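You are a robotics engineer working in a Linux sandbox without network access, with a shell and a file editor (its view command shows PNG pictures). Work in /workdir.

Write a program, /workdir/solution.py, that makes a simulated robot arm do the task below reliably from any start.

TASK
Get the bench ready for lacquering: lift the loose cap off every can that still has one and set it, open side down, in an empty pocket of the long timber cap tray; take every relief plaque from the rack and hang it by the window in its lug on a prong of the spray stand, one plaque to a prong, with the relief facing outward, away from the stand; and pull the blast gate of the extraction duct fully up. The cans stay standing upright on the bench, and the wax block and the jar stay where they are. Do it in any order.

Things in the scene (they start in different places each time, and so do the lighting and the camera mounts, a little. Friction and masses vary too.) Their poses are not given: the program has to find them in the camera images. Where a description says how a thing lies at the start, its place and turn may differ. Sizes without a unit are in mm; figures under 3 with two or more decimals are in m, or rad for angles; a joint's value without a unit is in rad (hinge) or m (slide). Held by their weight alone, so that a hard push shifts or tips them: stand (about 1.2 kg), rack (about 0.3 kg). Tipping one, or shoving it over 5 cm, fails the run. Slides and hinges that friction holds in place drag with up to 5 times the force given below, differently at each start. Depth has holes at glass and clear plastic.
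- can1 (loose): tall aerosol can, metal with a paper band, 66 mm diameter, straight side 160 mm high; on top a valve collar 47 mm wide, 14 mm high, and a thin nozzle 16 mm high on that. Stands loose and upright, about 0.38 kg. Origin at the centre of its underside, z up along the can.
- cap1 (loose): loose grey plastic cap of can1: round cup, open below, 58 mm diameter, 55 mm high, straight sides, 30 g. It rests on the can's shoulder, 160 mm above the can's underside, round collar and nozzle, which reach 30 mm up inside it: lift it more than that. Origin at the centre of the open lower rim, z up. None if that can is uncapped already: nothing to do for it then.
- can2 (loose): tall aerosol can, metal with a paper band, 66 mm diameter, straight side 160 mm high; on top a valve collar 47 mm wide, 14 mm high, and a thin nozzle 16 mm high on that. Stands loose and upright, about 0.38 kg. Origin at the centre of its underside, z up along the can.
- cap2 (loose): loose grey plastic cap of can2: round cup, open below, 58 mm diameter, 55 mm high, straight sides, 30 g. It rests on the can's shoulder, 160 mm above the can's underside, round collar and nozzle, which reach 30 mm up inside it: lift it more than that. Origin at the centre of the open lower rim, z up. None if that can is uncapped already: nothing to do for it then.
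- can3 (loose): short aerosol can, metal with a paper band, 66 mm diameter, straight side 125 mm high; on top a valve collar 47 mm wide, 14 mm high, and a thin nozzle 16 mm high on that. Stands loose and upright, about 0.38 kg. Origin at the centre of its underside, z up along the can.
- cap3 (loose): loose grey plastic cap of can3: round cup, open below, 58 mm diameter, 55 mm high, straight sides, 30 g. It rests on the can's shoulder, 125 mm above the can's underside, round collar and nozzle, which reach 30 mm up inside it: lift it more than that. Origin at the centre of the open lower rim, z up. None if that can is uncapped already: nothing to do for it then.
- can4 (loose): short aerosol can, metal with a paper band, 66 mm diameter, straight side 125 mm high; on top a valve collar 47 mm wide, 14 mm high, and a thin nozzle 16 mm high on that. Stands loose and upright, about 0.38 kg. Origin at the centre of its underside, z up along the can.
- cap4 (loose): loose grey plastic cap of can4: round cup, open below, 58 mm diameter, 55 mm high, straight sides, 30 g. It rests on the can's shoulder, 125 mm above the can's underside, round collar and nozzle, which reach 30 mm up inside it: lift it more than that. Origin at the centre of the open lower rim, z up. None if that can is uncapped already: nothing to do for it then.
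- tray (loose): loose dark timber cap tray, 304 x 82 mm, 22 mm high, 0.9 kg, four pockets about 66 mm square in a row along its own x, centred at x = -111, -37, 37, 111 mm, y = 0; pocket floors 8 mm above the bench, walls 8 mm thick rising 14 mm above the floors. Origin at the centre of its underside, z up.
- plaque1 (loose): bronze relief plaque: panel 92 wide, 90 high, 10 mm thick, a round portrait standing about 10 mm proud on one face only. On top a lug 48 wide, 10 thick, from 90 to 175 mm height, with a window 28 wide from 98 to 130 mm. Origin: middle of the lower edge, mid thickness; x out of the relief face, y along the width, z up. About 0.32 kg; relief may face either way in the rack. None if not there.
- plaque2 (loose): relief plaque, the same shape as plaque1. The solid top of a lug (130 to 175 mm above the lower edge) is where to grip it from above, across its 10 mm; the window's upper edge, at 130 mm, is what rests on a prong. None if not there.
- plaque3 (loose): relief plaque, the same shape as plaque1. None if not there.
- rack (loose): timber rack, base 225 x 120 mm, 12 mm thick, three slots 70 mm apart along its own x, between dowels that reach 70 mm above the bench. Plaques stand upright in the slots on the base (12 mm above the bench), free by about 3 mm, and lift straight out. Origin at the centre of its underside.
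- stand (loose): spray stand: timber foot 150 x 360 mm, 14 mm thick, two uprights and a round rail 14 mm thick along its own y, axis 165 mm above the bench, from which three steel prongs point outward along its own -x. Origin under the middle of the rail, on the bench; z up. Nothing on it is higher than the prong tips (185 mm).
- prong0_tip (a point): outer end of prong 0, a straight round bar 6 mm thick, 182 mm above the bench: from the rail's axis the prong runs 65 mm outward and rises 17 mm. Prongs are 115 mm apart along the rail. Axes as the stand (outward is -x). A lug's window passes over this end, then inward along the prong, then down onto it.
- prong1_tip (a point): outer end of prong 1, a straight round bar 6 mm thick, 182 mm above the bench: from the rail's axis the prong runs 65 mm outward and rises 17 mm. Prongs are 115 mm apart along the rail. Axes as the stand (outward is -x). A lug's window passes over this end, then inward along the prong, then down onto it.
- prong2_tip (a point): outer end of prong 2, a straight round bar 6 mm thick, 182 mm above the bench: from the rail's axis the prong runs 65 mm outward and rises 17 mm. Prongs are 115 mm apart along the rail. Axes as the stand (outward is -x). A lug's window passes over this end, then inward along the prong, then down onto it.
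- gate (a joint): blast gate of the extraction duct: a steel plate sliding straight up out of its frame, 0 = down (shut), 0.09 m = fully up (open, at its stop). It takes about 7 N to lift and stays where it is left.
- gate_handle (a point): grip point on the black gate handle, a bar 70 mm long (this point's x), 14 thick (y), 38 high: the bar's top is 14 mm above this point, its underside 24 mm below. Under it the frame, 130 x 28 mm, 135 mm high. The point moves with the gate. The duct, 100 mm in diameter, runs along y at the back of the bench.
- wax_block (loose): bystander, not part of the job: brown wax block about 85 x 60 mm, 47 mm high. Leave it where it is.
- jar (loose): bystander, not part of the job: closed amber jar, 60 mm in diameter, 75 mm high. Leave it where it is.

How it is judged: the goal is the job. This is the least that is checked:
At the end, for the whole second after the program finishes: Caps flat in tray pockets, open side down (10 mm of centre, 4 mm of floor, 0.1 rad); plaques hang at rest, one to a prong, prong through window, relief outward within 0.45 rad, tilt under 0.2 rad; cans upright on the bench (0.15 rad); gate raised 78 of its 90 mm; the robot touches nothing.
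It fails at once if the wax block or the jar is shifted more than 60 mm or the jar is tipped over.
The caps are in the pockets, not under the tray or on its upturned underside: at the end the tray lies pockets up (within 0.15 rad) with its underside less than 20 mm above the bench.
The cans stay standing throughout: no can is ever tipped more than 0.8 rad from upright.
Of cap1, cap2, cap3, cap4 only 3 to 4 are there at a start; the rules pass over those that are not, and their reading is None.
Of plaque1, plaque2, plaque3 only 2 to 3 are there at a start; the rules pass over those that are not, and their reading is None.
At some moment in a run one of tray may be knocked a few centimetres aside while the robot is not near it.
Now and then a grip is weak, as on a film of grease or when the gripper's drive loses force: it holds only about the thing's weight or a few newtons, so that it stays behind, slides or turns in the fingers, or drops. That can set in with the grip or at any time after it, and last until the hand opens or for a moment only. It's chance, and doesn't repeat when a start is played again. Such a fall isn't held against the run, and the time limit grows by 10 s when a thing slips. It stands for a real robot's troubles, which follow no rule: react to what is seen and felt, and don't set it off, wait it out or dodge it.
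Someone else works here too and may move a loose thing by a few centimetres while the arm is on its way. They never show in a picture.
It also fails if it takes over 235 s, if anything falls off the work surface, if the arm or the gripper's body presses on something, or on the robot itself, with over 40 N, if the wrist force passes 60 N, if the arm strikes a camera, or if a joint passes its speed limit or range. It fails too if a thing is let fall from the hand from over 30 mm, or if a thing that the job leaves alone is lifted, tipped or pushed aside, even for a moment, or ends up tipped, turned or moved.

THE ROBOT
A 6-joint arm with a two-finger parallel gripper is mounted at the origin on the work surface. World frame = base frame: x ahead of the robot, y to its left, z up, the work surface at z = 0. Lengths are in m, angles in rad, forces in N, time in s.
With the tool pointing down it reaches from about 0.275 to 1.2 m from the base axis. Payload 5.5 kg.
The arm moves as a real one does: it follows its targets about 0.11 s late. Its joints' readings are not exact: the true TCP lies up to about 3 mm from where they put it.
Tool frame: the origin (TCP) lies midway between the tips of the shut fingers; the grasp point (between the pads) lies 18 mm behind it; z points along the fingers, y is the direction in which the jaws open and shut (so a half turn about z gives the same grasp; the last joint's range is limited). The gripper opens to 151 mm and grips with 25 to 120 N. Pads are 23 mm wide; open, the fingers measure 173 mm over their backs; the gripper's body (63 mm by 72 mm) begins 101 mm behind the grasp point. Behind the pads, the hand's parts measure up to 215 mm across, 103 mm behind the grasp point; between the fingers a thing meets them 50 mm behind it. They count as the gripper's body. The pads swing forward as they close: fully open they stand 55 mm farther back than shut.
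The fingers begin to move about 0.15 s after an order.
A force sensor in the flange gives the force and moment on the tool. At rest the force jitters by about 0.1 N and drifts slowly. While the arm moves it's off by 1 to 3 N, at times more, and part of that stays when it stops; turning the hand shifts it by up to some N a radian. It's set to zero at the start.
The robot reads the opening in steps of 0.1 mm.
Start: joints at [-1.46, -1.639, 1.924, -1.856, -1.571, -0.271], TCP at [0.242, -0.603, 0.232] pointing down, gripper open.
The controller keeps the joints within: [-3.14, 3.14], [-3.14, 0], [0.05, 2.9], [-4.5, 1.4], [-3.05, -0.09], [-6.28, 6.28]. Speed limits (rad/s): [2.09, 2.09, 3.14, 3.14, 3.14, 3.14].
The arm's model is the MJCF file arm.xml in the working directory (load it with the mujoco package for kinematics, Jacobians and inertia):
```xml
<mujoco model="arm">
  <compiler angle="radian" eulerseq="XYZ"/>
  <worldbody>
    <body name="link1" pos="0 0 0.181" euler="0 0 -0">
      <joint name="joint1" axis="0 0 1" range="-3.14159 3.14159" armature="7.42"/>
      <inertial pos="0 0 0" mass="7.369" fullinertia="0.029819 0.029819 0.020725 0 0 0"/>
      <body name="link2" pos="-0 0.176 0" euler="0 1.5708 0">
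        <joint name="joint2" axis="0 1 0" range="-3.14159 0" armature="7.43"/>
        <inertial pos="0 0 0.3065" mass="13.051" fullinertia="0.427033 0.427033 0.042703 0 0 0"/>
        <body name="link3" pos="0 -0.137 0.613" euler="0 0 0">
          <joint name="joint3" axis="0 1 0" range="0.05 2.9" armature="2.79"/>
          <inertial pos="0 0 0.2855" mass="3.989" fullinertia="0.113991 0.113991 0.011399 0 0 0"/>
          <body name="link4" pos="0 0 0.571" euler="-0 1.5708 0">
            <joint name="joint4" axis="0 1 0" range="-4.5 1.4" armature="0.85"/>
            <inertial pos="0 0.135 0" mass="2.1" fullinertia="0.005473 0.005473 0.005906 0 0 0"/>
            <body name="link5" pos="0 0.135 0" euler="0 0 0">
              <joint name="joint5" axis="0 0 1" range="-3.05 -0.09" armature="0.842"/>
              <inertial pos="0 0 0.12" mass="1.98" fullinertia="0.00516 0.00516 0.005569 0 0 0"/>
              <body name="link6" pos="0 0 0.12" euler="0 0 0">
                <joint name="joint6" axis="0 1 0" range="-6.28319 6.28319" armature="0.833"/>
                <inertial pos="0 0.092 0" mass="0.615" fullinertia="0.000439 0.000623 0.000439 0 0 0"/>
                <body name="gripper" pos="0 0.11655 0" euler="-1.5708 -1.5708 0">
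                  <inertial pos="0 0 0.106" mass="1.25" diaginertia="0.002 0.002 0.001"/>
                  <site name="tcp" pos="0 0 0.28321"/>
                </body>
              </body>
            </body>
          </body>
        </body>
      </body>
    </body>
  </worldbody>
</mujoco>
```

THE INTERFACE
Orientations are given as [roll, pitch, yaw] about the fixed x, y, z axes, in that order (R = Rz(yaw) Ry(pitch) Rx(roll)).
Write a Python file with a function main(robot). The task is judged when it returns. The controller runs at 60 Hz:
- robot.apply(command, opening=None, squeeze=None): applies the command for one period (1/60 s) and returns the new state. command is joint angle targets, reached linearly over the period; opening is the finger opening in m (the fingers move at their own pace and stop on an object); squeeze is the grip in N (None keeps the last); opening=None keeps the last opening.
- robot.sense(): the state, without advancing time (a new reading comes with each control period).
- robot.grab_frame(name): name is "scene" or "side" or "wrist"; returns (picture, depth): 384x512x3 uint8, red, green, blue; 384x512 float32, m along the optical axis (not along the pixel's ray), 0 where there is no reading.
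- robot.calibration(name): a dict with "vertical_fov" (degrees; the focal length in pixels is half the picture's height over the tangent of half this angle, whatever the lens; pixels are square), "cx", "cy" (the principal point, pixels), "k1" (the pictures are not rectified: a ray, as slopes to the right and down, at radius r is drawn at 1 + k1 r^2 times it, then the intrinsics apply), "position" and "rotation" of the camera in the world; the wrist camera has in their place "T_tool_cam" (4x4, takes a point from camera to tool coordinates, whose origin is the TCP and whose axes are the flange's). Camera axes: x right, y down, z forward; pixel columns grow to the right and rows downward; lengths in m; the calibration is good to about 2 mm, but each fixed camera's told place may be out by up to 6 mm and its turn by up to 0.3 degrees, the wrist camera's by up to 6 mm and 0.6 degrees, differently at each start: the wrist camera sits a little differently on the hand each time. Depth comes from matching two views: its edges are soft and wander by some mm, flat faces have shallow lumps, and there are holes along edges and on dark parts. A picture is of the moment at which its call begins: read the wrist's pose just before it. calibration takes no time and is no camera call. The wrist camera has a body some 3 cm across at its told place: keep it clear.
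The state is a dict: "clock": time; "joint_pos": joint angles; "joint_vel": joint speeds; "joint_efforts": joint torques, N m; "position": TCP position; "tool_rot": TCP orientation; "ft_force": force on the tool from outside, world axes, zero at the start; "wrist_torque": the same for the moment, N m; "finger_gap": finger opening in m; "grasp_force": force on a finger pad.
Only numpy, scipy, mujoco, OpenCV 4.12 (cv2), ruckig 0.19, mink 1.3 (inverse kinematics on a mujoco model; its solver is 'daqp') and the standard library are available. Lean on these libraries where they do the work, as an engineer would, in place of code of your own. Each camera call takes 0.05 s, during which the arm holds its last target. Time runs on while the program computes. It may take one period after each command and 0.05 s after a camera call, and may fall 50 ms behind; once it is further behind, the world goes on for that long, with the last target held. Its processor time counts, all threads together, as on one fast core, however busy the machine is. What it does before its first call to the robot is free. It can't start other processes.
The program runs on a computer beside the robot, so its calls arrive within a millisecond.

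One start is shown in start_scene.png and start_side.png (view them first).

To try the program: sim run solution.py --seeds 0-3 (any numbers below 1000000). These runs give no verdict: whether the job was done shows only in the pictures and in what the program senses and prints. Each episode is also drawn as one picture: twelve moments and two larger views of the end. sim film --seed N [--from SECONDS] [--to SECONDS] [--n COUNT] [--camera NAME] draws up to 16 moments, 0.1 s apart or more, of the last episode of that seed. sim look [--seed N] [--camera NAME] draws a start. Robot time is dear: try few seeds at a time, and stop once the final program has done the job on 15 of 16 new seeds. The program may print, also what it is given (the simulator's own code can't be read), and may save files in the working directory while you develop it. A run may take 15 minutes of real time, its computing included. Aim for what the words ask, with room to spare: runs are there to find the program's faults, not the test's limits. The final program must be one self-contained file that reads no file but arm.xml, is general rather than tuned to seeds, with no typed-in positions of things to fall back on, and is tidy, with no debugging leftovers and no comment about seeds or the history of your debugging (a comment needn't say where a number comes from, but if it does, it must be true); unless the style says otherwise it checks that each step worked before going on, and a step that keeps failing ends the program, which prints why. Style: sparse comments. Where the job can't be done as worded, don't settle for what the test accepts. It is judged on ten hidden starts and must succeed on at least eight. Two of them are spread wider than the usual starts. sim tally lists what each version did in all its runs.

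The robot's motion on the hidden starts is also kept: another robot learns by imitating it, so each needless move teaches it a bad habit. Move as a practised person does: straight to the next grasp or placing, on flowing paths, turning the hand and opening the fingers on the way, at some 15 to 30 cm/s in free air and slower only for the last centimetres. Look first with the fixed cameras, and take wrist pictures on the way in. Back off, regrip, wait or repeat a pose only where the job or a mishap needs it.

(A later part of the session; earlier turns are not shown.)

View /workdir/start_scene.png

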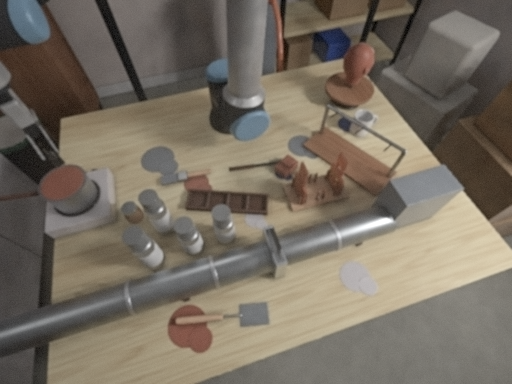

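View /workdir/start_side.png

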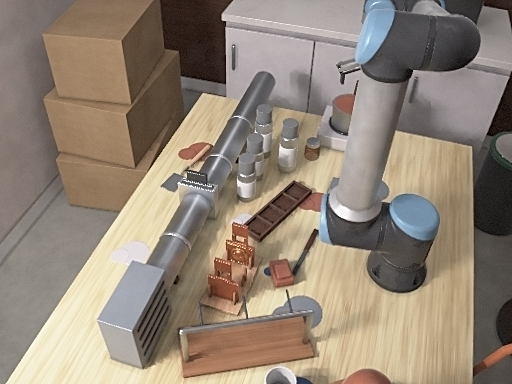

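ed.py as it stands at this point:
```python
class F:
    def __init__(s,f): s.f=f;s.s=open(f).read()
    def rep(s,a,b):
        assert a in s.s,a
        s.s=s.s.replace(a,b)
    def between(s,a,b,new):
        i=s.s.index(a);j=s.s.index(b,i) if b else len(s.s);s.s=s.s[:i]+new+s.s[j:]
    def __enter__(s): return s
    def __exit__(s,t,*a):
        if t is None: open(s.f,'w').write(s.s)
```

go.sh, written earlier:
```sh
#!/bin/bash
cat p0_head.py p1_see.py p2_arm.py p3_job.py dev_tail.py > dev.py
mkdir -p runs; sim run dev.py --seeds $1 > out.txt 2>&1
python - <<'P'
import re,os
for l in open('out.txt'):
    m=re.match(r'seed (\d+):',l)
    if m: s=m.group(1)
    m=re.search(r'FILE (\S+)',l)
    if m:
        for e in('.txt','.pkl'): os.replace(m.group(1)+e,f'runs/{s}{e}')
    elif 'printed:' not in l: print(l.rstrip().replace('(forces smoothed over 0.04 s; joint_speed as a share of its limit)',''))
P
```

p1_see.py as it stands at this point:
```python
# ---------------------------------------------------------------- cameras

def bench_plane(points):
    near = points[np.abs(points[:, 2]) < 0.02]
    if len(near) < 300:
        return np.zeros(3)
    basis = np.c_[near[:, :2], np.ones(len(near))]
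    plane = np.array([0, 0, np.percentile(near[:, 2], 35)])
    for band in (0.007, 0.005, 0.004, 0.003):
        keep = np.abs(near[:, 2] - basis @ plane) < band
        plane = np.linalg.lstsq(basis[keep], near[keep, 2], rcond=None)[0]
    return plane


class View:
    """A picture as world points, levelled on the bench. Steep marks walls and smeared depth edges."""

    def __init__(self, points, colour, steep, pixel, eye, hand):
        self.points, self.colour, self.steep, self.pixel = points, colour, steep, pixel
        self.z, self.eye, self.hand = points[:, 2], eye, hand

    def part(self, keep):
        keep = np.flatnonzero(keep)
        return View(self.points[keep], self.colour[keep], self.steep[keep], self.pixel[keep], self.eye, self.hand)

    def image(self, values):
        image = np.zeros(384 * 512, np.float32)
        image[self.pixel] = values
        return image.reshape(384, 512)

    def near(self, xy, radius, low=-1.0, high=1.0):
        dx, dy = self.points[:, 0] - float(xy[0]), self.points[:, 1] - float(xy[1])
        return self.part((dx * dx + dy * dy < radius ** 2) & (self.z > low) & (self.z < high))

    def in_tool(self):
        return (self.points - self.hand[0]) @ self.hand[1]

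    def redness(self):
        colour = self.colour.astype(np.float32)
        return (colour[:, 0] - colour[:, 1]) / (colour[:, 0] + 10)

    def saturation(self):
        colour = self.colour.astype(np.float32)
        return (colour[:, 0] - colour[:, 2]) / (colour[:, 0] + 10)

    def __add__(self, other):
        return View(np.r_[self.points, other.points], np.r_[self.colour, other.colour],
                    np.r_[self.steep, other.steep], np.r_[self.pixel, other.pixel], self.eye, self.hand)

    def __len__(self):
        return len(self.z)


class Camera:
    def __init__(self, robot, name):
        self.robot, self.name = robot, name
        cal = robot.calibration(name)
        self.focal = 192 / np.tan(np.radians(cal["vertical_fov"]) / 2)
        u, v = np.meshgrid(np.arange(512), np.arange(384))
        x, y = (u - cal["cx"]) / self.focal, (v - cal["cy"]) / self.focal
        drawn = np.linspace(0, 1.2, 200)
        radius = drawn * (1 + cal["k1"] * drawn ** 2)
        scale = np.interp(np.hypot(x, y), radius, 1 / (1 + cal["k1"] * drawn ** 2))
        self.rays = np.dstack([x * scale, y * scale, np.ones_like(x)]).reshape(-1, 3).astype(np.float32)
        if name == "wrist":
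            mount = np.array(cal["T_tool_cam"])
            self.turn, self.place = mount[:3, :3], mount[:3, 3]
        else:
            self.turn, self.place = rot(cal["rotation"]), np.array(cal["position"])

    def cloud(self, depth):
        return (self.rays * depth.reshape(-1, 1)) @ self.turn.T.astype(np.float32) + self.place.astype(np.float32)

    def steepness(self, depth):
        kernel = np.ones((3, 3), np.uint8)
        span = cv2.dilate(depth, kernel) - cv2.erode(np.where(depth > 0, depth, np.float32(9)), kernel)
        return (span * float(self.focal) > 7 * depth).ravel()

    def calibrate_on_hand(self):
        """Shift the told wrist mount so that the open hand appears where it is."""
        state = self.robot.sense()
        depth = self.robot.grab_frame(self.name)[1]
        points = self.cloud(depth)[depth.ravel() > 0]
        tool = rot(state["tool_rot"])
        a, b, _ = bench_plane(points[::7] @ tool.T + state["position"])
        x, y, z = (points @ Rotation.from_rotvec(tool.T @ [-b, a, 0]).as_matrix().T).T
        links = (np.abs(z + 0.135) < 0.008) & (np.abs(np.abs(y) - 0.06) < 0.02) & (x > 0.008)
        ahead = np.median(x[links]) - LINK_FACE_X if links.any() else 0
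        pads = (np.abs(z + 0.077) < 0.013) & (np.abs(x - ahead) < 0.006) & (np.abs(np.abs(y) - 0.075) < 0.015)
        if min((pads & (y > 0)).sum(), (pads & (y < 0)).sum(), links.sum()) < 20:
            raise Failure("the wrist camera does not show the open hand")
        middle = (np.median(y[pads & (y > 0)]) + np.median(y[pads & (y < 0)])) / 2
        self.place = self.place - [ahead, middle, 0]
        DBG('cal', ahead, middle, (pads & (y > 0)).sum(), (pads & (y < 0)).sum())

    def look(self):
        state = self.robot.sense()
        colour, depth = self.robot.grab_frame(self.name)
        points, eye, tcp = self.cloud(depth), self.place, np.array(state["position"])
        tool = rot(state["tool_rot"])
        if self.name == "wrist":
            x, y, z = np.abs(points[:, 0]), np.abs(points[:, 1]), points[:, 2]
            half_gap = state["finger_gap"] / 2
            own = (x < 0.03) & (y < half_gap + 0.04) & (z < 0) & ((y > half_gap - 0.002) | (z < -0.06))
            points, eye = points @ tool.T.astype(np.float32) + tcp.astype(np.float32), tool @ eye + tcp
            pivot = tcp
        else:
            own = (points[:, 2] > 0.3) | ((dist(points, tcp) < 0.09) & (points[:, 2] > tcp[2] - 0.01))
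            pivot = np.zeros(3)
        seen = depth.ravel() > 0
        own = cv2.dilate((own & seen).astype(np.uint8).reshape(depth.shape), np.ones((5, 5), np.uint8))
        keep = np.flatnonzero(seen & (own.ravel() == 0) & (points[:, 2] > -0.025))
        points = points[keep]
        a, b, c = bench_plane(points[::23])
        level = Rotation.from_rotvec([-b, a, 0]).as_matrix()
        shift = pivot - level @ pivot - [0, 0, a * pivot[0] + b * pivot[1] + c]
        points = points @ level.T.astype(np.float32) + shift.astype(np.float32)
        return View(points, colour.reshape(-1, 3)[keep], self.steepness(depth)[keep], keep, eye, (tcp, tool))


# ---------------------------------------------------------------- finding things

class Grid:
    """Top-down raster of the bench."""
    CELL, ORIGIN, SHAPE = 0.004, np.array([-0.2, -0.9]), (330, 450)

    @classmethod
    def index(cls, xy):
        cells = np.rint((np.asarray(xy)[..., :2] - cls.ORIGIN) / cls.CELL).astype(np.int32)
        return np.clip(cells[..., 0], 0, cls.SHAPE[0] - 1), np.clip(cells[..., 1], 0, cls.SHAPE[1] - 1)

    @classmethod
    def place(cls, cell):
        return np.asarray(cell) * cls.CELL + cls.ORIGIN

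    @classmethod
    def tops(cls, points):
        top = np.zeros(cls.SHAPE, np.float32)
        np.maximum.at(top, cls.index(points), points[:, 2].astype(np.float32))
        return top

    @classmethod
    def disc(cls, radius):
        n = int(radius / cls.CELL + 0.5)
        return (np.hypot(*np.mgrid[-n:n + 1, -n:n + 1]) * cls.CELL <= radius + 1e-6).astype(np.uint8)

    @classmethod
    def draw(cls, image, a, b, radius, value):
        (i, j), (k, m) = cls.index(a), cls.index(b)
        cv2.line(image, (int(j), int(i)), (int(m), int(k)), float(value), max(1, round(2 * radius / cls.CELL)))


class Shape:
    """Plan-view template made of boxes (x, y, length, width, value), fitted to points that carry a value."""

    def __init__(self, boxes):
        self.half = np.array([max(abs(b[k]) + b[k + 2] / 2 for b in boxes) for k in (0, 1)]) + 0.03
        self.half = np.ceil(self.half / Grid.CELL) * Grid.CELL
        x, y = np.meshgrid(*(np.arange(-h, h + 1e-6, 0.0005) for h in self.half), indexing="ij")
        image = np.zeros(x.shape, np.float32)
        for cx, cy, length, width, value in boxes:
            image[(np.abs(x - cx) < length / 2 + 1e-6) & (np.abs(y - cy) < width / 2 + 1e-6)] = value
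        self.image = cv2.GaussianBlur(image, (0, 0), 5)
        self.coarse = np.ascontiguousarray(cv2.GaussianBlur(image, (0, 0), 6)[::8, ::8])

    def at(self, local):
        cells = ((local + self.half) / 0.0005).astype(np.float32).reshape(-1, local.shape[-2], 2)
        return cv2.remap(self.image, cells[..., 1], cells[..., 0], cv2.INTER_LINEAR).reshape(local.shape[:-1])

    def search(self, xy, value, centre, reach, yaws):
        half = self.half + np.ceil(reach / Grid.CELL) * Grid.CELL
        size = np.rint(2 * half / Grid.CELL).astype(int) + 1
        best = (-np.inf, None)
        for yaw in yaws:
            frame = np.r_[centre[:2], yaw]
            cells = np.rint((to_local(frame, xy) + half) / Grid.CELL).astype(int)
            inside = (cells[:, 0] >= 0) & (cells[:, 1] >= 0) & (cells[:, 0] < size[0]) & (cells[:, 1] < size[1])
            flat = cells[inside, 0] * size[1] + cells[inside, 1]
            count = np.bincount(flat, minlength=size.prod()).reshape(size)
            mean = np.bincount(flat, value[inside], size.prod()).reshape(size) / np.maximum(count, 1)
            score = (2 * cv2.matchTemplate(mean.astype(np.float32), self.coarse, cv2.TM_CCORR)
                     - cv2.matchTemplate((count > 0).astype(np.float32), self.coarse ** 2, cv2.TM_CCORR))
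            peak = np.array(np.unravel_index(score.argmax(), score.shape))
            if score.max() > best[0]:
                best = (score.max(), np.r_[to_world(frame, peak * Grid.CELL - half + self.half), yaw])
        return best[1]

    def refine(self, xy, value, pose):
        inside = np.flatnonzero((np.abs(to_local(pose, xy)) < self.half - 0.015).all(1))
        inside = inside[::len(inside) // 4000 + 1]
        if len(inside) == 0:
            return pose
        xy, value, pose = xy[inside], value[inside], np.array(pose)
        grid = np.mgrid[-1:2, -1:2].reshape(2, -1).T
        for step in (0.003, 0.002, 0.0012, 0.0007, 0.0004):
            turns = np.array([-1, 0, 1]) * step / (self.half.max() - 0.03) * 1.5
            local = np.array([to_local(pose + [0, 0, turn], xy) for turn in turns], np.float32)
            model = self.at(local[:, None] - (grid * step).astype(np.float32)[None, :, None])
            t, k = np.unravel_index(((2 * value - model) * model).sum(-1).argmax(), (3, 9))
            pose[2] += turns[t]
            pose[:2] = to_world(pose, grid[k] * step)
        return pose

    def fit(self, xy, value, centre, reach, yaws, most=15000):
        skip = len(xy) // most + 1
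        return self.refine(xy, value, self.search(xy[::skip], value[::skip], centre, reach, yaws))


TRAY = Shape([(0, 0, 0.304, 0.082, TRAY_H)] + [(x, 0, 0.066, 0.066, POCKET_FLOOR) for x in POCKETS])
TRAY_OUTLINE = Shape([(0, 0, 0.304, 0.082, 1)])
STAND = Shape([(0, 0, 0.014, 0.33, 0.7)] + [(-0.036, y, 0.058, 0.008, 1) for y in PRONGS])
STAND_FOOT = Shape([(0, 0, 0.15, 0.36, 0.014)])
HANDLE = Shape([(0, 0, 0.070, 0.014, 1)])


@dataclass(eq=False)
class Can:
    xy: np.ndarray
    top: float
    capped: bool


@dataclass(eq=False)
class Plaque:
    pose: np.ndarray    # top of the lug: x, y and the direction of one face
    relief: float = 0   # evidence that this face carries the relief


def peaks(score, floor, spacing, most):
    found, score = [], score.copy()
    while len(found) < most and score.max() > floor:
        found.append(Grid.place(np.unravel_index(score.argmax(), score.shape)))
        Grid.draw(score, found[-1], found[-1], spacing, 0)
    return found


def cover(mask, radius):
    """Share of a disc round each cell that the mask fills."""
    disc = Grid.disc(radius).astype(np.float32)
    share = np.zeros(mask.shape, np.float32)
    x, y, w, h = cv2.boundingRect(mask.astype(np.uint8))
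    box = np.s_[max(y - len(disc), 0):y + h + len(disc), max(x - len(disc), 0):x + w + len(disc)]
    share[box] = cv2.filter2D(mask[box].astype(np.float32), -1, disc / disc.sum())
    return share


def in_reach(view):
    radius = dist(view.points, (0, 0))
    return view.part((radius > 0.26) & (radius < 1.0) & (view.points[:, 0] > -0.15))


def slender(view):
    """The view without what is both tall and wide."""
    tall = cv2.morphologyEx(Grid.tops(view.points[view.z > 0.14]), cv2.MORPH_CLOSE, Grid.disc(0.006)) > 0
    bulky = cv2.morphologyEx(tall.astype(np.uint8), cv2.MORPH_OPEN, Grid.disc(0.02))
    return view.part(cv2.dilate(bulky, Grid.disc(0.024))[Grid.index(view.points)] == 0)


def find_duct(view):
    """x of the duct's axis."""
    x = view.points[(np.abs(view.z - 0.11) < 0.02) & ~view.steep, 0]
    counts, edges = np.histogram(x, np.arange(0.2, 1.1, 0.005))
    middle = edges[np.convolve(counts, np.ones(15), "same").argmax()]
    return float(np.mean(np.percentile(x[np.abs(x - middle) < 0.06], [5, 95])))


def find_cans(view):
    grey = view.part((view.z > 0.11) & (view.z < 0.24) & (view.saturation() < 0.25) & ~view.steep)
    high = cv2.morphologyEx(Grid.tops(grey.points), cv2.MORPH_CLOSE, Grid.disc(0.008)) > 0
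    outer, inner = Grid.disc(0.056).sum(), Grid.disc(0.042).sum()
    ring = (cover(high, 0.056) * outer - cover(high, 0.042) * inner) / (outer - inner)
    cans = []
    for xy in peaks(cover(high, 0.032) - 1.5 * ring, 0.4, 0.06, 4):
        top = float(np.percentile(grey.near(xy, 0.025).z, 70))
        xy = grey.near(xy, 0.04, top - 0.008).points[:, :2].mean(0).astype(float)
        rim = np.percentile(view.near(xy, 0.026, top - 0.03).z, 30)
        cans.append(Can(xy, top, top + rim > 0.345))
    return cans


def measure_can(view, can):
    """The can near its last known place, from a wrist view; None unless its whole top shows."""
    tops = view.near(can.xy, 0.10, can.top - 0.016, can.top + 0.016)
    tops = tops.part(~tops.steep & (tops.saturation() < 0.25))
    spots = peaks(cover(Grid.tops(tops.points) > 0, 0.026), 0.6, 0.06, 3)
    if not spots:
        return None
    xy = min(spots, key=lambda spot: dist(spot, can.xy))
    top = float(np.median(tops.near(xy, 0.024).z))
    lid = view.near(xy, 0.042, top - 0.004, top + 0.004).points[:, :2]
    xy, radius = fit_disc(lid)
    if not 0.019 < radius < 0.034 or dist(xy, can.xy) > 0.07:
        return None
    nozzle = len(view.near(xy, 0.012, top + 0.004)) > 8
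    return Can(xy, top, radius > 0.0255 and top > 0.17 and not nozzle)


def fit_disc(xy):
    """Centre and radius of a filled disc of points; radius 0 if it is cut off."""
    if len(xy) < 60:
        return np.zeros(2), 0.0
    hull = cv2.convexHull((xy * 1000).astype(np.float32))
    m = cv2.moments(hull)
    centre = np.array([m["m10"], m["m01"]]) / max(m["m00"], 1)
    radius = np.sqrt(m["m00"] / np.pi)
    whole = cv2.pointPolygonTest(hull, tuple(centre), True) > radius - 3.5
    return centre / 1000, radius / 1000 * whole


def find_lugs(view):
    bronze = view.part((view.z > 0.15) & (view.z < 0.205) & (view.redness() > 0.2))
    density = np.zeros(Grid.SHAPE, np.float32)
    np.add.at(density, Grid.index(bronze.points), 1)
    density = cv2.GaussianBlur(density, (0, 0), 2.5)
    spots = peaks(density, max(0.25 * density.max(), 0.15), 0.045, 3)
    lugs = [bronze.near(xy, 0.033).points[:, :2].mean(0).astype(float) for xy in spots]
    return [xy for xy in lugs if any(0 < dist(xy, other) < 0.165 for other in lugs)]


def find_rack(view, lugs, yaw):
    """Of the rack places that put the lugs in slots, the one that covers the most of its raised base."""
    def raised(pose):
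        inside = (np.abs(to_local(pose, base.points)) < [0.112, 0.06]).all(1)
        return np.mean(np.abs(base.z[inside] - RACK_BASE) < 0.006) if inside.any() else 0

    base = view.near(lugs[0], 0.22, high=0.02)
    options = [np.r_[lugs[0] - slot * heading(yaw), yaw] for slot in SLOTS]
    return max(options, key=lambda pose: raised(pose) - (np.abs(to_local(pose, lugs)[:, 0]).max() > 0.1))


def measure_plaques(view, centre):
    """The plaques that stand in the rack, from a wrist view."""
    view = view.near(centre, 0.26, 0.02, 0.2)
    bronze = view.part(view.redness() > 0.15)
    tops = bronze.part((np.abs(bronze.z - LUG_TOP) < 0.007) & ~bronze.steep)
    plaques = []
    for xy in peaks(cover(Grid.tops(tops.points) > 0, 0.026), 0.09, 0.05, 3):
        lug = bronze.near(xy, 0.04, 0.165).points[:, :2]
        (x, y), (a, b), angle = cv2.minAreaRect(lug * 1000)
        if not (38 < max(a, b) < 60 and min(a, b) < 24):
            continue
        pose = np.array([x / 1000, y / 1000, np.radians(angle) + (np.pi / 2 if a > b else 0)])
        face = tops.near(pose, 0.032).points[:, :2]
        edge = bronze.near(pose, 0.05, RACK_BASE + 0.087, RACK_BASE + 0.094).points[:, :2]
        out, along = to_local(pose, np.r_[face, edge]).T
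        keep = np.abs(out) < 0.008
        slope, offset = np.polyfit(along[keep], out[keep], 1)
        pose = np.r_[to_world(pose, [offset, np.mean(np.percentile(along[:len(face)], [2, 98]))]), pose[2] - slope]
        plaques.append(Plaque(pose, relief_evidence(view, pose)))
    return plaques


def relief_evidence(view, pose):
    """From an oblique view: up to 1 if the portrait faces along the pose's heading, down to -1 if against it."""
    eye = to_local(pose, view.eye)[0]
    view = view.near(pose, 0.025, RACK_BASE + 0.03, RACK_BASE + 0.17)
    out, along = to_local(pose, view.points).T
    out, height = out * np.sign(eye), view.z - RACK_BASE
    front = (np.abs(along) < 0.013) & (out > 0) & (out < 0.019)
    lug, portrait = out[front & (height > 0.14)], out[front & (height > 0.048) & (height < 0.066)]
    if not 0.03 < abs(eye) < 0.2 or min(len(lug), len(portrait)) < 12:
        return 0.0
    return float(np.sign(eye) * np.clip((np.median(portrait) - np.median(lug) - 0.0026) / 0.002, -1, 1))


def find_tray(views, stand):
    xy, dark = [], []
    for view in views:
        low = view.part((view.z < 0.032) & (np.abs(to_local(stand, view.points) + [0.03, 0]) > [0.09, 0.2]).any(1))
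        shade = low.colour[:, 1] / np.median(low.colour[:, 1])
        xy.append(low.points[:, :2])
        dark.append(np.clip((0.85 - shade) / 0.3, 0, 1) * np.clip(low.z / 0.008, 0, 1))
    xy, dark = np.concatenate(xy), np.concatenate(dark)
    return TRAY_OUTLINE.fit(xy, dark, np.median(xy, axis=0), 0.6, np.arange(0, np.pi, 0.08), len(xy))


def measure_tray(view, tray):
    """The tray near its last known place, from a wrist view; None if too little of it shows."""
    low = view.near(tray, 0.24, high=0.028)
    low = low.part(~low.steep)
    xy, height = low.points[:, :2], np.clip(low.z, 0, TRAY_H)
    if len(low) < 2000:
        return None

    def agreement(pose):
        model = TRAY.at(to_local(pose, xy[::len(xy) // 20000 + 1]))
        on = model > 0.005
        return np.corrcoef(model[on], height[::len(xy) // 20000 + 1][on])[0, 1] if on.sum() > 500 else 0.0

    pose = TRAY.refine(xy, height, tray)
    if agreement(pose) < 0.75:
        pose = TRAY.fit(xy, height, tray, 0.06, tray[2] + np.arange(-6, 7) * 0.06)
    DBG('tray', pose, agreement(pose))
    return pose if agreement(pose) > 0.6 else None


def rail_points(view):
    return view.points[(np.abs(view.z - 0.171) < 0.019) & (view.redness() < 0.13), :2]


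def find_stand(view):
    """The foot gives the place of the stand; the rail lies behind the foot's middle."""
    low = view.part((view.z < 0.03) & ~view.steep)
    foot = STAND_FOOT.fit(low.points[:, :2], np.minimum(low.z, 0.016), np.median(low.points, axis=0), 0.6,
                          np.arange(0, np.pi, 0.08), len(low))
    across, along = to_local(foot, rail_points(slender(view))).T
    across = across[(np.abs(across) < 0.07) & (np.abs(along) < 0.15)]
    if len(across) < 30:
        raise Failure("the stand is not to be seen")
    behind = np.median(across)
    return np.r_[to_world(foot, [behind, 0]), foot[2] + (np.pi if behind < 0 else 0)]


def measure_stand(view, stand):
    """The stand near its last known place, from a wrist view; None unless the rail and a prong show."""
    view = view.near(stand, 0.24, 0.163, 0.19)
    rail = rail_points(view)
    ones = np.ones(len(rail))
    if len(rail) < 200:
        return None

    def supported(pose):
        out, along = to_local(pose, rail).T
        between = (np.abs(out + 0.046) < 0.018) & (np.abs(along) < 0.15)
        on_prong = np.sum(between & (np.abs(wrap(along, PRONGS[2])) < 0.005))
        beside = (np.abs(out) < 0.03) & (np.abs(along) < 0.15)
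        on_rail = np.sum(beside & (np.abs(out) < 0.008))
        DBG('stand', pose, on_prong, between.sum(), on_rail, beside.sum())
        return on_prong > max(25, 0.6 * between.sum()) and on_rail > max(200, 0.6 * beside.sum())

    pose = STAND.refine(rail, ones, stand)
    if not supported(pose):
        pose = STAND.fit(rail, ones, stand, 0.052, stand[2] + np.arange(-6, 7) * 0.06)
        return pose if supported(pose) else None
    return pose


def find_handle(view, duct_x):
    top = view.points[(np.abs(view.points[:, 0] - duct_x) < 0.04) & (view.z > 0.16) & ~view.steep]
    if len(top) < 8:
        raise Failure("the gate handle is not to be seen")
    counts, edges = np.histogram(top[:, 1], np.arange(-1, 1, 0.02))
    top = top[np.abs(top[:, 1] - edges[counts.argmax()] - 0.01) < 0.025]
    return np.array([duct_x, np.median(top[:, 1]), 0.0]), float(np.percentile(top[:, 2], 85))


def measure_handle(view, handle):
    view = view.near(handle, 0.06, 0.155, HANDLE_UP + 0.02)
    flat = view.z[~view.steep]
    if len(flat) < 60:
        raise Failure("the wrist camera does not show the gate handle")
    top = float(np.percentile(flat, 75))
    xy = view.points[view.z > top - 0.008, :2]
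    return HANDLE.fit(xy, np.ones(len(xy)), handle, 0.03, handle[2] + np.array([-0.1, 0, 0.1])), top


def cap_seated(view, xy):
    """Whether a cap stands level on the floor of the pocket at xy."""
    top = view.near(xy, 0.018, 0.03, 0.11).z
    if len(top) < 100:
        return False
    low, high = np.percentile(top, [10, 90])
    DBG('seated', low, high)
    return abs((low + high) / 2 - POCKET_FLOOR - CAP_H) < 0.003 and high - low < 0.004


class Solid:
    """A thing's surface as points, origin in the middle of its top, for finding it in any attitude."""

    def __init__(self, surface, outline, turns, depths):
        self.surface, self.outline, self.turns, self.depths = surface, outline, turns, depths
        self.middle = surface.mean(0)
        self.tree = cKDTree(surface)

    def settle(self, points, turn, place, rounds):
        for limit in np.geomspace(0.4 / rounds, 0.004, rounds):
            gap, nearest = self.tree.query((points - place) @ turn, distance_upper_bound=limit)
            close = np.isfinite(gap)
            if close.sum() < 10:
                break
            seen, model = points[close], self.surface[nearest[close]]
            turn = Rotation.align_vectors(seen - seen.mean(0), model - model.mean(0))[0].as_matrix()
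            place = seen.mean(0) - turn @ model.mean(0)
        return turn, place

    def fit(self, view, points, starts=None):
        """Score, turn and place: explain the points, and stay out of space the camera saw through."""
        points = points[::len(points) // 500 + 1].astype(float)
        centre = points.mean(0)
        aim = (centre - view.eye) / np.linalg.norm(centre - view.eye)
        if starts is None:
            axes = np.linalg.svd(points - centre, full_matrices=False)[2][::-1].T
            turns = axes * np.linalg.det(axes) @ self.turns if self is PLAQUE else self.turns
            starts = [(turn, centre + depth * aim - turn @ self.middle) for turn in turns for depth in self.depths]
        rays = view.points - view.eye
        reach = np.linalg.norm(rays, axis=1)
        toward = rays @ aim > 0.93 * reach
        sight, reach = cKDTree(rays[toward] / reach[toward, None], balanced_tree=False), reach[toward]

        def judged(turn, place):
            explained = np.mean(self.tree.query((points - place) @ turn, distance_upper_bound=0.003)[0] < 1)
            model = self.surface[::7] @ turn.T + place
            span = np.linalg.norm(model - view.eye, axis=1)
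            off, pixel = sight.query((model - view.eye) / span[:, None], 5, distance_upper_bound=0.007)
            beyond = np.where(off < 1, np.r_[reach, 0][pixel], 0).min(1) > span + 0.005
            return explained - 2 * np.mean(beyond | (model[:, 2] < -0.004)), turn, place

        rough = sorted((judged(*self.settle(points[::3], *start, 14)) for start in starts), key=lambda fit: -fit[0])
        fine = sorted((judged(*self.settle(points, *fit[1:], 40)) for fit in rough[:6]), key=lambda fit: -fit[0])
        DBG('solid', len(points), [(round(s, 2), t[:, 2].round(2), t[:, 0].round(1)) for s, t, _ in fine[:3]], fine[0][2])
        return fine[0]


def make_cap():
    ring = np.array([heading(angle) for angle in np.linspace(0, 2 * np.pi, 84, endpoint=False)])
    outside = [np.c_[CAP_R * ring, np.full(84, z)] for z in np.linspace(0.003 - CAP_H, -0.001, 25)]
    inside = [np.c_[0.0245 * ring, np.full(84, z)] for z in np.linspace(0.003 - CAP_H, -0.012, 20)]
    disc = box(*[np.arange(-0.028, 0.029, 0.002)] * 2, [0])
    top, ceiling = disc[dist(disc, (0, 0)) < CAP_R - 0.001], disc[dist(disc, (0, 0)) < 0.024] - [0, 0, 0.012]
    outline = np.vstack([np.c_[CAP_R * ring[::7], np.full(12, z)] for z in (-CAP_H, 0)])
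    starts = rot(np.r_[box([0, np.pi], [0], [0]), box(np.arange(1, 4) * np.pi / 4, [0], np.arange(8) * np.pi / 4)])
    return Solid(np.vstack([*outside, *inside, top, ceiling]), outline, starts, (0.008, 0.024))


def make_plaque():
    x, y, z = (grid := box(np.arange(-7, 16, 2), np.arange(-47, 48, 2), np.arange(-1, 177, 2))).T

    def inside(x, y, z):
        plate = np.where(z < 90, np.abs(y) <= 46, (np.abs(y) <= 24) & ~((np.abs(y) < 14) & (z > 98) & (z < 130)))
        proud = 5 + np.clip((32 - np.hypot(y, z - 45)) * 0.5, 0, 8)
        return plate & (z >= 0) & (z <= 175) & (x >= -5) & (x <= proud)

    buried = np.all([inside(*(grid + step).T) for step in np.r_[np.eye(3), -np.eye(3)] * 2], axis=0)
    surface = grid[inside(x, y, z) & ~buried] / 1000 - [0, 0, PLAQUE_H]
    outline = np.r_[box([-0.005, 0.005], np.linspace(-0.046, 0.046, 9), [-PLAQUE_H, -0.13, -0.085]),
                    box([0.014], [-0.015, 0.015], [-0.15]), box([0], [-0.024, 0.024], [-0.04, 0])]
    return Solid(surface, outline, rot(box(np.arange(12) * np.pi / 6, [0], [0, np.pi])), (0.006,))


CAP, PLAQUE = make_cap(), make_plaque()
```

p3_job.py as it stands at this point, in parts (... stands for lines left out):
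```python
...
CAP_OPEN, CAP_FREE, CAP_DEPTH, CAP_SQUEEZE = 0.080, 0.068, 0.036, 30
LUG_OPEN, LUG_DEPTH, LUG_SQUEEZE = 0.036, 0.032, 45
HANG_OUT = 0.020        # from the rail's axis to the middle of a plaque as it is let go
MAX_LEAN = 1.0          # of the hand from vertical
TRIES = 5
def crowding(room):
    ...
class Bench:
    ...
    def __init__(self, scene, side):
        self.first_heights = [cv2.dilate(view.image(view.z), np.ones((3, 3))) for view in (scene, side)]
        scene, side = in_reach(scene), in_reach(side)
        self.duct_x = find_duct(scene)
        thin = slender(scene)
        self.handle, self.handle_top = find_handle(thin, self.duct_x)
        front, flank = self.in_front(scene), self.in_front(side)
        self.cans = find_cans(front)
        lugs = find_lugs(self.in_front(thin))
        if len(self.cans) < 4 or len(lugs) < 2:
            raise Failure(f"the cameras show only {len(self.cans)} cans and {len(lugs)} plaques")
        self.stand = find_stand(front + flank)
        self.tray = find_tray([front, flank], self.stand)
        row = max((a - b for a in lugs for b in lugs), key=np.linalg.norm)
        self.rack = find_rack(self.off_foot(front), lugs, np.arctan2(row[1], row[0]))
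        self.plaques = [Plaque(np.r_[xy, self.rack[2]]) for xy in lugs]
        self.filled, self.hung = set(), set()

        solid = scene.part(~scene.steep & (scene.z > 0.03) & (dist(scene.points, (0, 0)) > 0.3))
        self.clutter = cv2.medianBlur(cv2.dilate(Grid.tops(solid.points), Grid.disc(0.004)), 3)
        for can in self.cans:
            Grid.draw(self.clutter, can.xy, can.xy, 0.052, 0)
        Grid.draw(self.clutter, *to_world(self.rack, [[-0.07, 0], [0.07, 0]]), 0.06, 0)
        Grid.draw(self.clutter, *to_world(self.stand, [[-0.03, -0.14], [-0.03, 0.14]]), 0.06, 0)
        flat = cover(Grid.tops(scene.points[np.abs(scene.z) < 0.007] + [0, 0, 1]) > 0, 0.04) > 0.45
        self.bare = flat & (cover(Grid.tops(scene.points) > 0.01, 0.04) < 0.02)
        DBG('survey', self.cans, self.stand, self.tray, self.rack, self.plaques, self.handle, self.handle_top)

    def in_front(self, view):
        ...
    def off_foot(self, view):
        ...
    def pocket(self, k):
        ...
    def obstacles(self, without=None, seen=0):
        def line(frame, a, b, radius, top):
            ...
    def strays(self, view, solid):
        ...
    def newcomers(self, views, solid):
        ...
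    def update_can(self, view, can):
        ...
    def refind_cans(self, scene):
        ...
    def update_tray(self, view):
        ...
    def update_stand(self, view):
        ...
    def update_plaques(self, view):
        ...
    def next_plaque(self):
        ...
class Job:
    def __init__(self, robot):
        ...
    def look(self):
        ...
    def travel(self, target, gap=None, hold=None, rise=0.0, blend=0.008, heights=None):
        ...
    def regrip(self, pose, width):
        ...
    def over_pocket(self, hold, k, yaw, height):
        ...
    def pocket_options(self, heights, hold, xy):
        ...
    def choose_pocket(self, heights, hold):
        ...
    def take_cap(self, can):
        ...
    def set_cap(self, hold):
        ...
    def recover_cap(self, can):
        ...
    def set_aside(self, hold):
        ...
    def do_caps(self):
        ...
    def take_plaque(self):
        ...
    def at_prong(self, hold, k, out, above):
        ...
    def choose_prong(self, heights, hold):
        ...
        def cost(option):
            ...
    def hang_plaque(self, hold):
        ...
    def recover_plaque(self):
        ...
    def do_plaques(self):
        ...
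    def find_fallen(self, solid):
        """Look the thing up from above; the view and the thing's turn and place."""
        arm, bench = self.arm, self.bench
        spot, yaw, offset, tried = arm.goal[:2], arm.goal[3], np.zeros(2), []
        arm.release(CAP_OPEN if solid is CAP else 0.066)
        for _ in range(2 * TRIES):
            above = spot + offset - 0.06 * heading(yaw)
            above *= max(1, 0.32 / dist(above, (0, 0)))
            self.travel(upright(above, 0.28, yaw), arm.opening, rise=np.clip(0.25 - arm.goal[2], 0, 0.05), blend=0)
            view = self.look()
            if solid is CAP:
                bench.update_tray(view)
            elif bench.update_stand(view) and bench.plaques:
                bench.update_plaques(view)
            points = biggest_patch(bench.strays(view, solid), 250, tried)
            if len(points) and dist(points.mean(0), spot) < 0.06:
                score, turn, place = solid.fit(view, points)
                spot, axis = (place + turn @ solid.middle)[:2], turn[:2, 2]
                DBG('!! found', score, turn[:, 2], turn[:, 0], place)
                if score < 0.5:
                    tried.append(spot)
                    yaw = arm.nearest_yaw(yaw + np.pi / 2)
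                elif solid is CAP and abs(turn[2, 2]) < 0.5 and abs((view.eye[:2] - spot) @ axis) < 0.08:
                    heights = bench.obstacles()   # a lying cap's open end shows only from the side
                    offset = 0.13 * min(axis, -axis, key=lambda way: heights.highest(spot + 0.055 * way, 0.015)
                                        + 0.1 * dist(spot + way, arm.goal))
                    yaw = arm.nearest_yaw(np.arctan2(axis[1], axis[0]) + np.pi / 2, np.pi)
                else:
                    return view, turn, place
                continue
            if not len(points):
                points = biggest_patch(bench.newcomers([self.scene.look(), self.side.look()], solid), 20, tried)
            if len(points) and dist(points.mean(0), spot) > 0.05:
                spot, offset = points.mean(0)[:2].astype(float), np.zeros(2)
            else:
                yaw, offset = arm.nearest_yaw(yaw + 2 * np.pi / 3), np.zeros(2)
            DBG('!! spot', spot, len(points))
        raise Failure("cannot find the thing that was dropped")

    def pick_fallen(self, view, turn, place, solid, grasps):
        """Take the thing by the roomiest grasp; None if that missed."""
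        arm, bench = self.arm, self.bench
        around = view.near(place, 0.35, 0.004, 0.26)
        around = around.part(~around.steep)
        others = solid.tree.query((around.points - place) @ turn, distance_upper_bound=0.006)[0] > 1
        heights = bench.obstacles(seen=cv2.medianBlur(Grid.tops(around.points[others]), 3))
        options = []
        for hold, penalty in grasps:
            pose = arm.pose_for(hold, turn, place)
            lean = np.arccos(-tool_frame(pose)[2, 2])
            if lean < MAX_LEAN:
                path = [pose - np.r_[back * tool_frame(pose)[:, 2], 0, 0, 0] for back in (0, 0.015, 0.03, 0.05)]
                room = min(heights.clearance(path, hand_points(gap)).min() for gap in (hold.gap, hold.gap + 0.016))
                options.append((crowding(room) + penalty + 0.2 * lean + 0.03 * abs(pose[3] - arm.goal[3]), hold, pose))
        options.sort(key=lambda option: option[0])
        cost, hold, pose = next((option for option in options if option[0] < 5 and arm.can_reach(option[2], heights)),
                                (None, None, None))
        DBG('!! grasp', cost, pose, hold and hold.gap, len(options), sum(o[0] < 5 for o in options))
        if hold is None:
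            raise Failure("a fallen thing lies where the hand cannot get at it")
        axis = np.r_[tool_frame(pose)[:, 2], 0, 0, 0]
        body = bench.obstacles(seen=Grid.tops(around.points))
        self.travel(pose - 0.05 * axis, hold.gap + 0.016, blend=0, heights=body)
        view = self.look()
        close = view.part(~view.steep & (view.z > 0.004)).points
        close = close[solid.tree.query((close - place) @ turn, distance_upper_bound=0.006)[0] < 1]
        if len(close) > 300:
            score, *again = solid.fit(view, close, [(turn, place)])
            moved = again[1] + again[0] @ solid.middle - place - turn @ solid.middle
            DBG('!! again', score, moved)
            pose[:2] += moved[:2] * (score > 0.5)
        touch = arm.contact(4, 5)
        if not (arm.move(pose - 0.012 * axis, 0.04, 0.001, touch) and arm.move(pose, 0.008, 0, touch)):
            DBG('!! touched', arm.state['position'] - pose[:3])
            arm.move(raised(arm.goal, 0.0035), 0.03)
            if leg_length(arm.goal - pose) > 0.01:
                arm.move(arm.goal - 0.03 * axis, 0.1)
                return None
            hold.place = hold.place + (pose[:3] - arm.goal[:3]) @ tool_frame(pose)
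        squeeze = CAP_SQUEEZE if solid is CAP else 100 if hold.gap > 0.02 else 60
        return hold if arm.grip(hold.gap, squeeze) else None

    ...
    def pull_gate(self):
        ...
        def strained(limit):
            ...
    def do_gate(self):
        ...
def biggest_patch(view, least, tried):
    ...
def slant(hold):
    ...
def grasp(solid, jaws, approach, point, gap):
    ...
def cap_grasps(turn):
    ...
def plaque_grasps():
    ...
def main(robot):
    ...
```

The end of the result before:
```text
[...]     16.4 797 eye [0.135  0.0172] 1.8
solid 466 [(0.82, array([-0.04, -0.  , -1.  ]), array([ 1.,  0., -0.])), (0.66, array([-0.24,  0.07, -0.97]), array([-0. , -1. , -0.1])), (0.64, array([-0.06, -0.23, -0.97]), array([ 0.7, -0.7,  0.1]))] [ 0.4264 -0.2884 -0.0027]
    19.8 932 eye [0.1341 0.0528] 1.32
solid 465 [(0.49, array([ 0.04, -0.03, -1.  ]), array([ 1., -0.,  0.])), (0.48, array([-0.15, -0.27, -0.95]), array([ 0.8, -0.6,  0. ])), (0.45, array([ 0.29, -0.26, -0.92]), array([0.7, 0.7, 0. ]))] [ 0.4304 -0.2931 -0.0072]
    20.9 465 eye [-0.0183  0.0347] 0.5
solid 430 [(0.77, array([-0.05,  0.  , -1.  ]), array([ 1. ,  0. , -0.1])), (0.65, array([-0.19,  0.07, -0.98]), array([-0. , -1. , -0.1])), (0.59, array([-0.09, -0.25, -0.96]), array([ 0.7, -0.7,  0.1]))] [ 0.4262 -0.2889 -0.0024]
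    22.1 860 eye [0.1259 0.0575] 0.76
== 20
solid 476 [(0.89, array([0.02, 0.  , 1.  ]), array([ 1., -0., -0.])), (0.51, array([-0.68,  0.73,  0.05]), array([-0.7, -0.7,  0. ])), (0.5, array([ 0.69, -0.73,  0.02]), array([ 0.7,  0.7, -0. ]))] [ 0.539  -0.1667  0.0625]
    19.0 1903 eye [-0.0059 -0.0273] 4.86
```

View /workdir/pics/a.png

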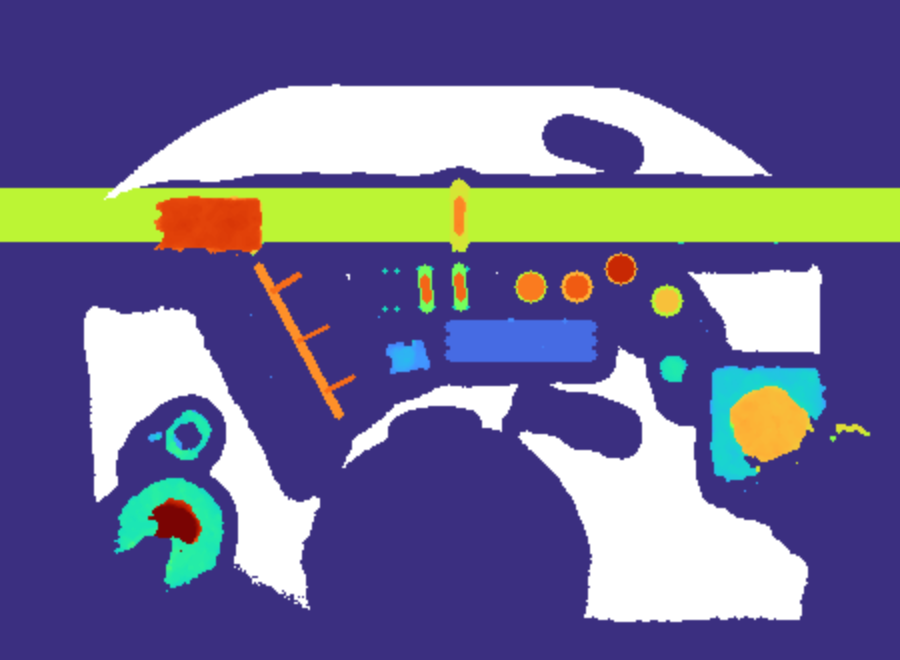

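```bash
cd /workdir; python - <<'E'
from ed import F
with F('p1_see.py') as f:
    f.between('        rays = view.points - view.eye\n','        def judged','        sight = Sight(view, centre)\n\n')
    f.between('            span = np.linalg.norm(model','\n        rough','''            return explained - 2 * np.mean((sight.beyond(model) > 0.005) | (model[:, 2] < -0.004)), turn, place
''')
    f.rep('class Solid:','''class Sight:
    """The camera's rays round a place."""

    def __init__(self, view, centre):
        rays, self.eye = view.points - view.eye, view.eye
        reach = np.linalg.norm(rays, axis=1)
        toward = rays @ (centre - view.eye) > 0.93 * reach * np.linalg.norm(centre - view.eye)
        self.rays = cKDTree(rays[toward] / reach[toward, None], balanced_tree=False)
        self.reach = np.r_[reach[toward], 0]

    def beyond(self, points):
        """How far the camera saw past each point; negative where it is hidden."""
        span = np.linalg.norm(points - self.eye, axis=1)
        nearest = self.rays.query((points - self.eye) / span[:, None], 5, distance_upper_bound=0.007)[1]
        return self.reach[nearest].min(1) - span


def sort_cap_ends(view, turn, place):
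    """A lying cap's turn and place with the closed end as its top, and whether this view could tell."""
    ahead = (view.eye - place) @ turn[:, 2] + CAP_H / 2
    if abs(turn[2, 2]) > 0.5 or abs(ahead) < 0.075:
        return turn, place, abs(turn[2, 2]) > 0.5
    end = box(*[np.linspace(-0.012, 0.012, 7)] * 2, [0 if ahead > 0 else -CAP_H]) @ turn.T + place
    beyond = np.median(Sight(view, place).beyond(end))
    DBG('!! ends', ahead, beyond)
    if beyond < -0.02:
        return turn, place, False
    if (beyond > 0.012) == (ahead > 0):
        return turn * [1, -1, -1], place - CAP_H * turn[:, 2], True
    return turn, place, True


class Solid:''')
with F('p3_job.py') as f:
    f.rep('[cv2.dilate(view.image(view.z), np.ones((3, 3))) for','[cv2.dilate(view.image(view.z - 1), np.ones((3, 3))) + 1 for'.replace('cv2.dilate(view.image(view.z - 1), np.ones((3, 3))) + 1','view.image(view.z - 1) + 1'))
    f.between('        flat = cover(','        DBG(\'survey','''        flat = cv2.morphologyEx(Grid.tops(scene.points[scene.z < 0.007] + [0, 0, 1]), cv2.MORPH_CLOSE, Grid.disc(0.008))
        edge = cv2.convexHull(cv2.findNonZero(flat))
        inland = cv2.erode(cv2.fillConvexPoly(np.zeros(Grid.SHAPE, np.uint8), edge, 1), np.ones((45, 45), np.uint8))
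        self.bare = (inland > 0) & (cover(flat > 0, 0.04) > 0.8) & (cover(Grid.tops(scene.points) > 0.01, 0.04) < 0.02)
''')
    f.rep('''                DBG('!! found', score, turn[:, 2], turn[:, 0], place)
''','''                turn, place, sure = sort_cap_ends(view, turn, place) if solid is CAP else (turn, place, True)
                DBG('!! found', score, turn[:, 2], turn[:, 0], place)
''')
    f.rep('elif solid is CAP and abs(turn[2, 2]) < 0.5 and abs((view.eye[:2] - spot) @ axis) < 0.08:','elif not sure and not offset.any():')
    f.rep('''            pose[:2] += moved[:2] * (score > 0.5)
''','''            pose[:2] += moved[:2] * (score > 0.5)
            if solid is CAP and sort_cap_ends(view, *again)[0][:, 2] @ turn[:, 2] < 0:
                return None
''')
E
cat > capinj.txt <<'E'
INJECT={30:(0.8,2.0)}
Job.do_plaques=Job.do_gate=lambda s:None
_u=Job.take_cap
def _t(s,c):
    if len(s.bench.filled)>=_R.plan[30][0]: raise Failure('TEST OK')
    return _u(s,c)
Job.take_cap=_t
E
time ./go.sh 21,23,24,25,26,27 "$(cat capinj.txt)" | grep -v "weak o"
```

```text
seed 21: ran (19.36 s, 4.19 s of it while the program computed)
  peaks : {'wrist_N': 6.3, 'joint_speed': 0.24}
    12.57 !! INJECT at 13.4138
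    14.04 !! slipped [ 0.5152 -0.1854  0.2587]
    15.83 !! spot [ 0.6008 -0.2508] 58
    17.18 !! found 0.5304 [-0.2458  0.0779 -0.9662] [-0.7353 -0.6645  0.1335] [ 0.6073 -0.2519  0.0022]
    17.18 !! grasp None None None 324 0
    Stopped: a fallen thing lies where the hand cannot get at it
seed 23: ran (16.29 s, 3.01 s of it while the program computed)
  peaks : {'wrist_N': 4.43, 'joint_speed': 0.37}; upsets: ['tray was moved 27 mm at 6.1 s']
    4.67 !! INJECT at 5.9333
    6.56 !! slipped [ 0.4284 -0.2926  0.1628]
    8.62 !! spot [ 0.4374 -0.1938] 1657
    9.77 !! found 0.7468 [ 0.2372 -0.003  -0.9715] [0.9713 0.0202 0.2371] [ 0.4426 -0.1952  0.0171]
    9.77 !! grasp 1.1564 [ 0.4247 -0.1915  0.0343 -0.2415  0.3959  0.0666] 0.0580 326 269
    ~~~~~~~~^^
      File "/workdir/dev.py", line 1297, in do_caps
        hold = self.recover_cap(can) if loose else self.take_cap(can)
               ~~~~~~~~~~~~~~~~^^^^^
      File "/workdir/dev.py", line 1263, in recover_cap
        self.set_aside(hold)
        ~~~~~~~~~~~~~~^^^^^^
      File "/workdir/dev.py", line 1276, in set_aside
        if heights.highest(spot, 0.035) > 0:
           ~~~~~~~~~~~~~~~^^^^^^^^^^^^^
      File "/workdir/dev.py", line 847, in highest
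        return self.grown[3][Grid.index(xy + box(*[np.linspace(-radius, radius, 7)] * 2, [0]))].max()
                                        ~~~^~~~~~~~~~~~~~~~~~~~~~~~~~~~~~~~~~~~~~~~~~~~~~~~~~
    ValueError: operands could not be broadcast together with shapes (2,) (49,3)
seed 24: ran (20.92 s, 4.34 s of it while the program computed)
  peaks : {'wrist_N': 6.15, 'joint_speed': 0.58}; upsets: ['tray was moved 35 mm at 6.4 s']
    11.82 !! INJECT at 12.8496
    13.47 !! slipped [ 0.4244 -0.2304  0.2215]
    15.42 !! spot [ 0.5915 -0.2042] 82
    16.80 !! found 0.4812 [-0.0362  0.062  -0.9974] [ 0.9993  0.0136 -0.0355] [ 0.5837 -0.1987 -0.0076]
    18.71 !! found 0.5308 [-0.2189  0.1739 -0.9601] [-0.5026 -0.8635 -0.0418] [ 0.5782 -0.1985  0.0012]
    18.71 !! grasp None None None 324 0
    Stopped: a fallen thing lies where the hand cannot get at it
seed 25: ran (24.87 s, 3.96 s of it while the program computed)
  peaks : {'wrist_N': 12.22, 'joint_speed': 0.54}
    4.27 !! INJECT at 5.2060
    5.83 !! slipped [ 0.444  -0.2676  0.1848]
    7.82 !! spot [ 0.4294 -0.3943] 816
    8.92 !! found 0.4400 [-0.0796  0.1064 -0.9911] [ 0.9968 -0.0028 -0.0804] [ 0.4271 -0.3855 -0.0067]
    11.09 !! found 0.5333 [-0.2375  0.1321 -0.9623] [-0.649  -0.7587  0.056 ] [ 0.424  -0.3881  0.0017]
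    11.09 !! grasp 1.1935 [ 0.4406 -0.3837  0.0201  0.3984 -0.4732  0.2676] 0.0580 328 55
    13.24 !! again 0.6153 [-0.0012  0.0011 -0.0007]
    18.43 !! found 0.5381 [-0.2438 -0.2308 -0.942 ] [ 0.6249 -0.7801  0.0294] [ 0.4236 -0.3992 -0.0001]
    18.43 !! grasp 1.0820 [ 0.4432 -0.3865  0.0166  0.5531 -0.452  -0.0967] 0.0580 328 103
    20.57 !! again 0.3545 [-0.001  -0.0006  0.0014]
    ~~~~~~~~^^
      File "/workdir/dev.py", line 1297, in do_caps
        hold = self.recover_cap(can) if loose else self.take_cap(can)
               ~~~~~~~~~~~~~~~~^^^^^
      File "/workdir/dev.py", line 1263, in recover_cap
        self.set_aside(hold)
        ~~~~~~~~~~~~~~^^^^^^
      File "/workdir/dev.py", line 1276, in set_aside
        if heights.highest(spot, 0.035) > 0:
           ~~~~~~~~~~~~~~~^^^^^^^^^^^^^
      File "/workdir/dev.py", line 847, in highest
        return self.grown[3][Grid.index(xy + box(*[np.linspace(-radius, radius, 7)] * 2, [0]))].max()
                                        ~~~^~~~~~~~~~~~~~~~~~~~~~~~~~~~~~~~~~~~~~~~~~~~~~~~~~
    ValueError: operands could not be broadcast together with shapes (2,) (49,3)
seed 26: ran (10.32 s, 1.34 s of it while the program computed)
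  peaks : {'wrist_N': 4.53, 'joint_speed': 0.4}
    3.24 !! INJECT at 4.2728
    4.89 !! slipped [ 0.3438 -0.3692  0.1765]
    6.92 !! spot [ 0.1376 -0.302 ] 1625
    8.28 !! found 0.8457 [-0.0121  0.0202  0.9997] [0.9998 0.0182 0.0117] [ 0.1335 -0.3009  0.0548]
    8.28 !! grasp None None None 24 24
    Stopped: a fallen thing lies where the hand cannot get at it
seed 27: ran (18.26 s, 1.91 s of it while the program computed)
  peaks : {'wrist_N': 6.69, 'joint_speed': 0.2}; upsets: ['tray was moved 32 mm at 5.1 s']
    11.12 !! INJECT at 12.6388
    13.29 !! slipped [ 0.4581 -0.2065  0.1284]
    15.43 !! spot [ 0.4683 -0.3117] 331
    16.41 !! found 0.9494 [ 0.874  -0.4857  0.0122] [ 0.4858  0.8741 -0.0016] [ 0.5041 -0.3491  0.0285]
    ^^^^^^^^^^^^^^^^^^^^^^^^^
                            + 0.1 * dist(spot + way, arm.goal))
                            ^^^^^^^^^^^^^^^^^^^^^^^^^^^^^^^^^^^
      File "/workdir/dev.py", line 1451, in <lambda>
        offset = 0.13 * min(axis, -axis, key=lambda way: heights.highest(spot + 0.055 * way, 0.015)
                                                         ~~~~~~~~~~~~~~~^^^^^^^^^^^^^^^^^^^^^^^^^^^
      File "/workdir/dev.py", line 847, in highest
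        return self.grown[3][Grid.index(xy + box(*[np.linspace(-radius, radius, 7)] * 2, [0]))].max()
                                        ~~~^~~~~~~~~~~~~~~~~~~~~~~~~~~~~~~~~~~~~~~~~~~~~~~~~~
    ValueError: operands could not be broadcast together with shapes (2,) (49,3)
seed 21 drawn, picture: /workdir/pics/film_48_21.png
seed 23 drawn, picture: /workdir/pics/film_48_23.png
seed 24 drawn, picture: /workdir/pics/film_48_24.png
seed 25 drawn, picture: /workdir/pics/film_48_25.png
seed 26 drawn, picture: /workdir/pics/film_48_26.png
seed 27 drawn, picture: /workdir/pics/film_48_27.png
6 run

real	4m26.474s
user	0m0.257s
sys	0m0.393s
```

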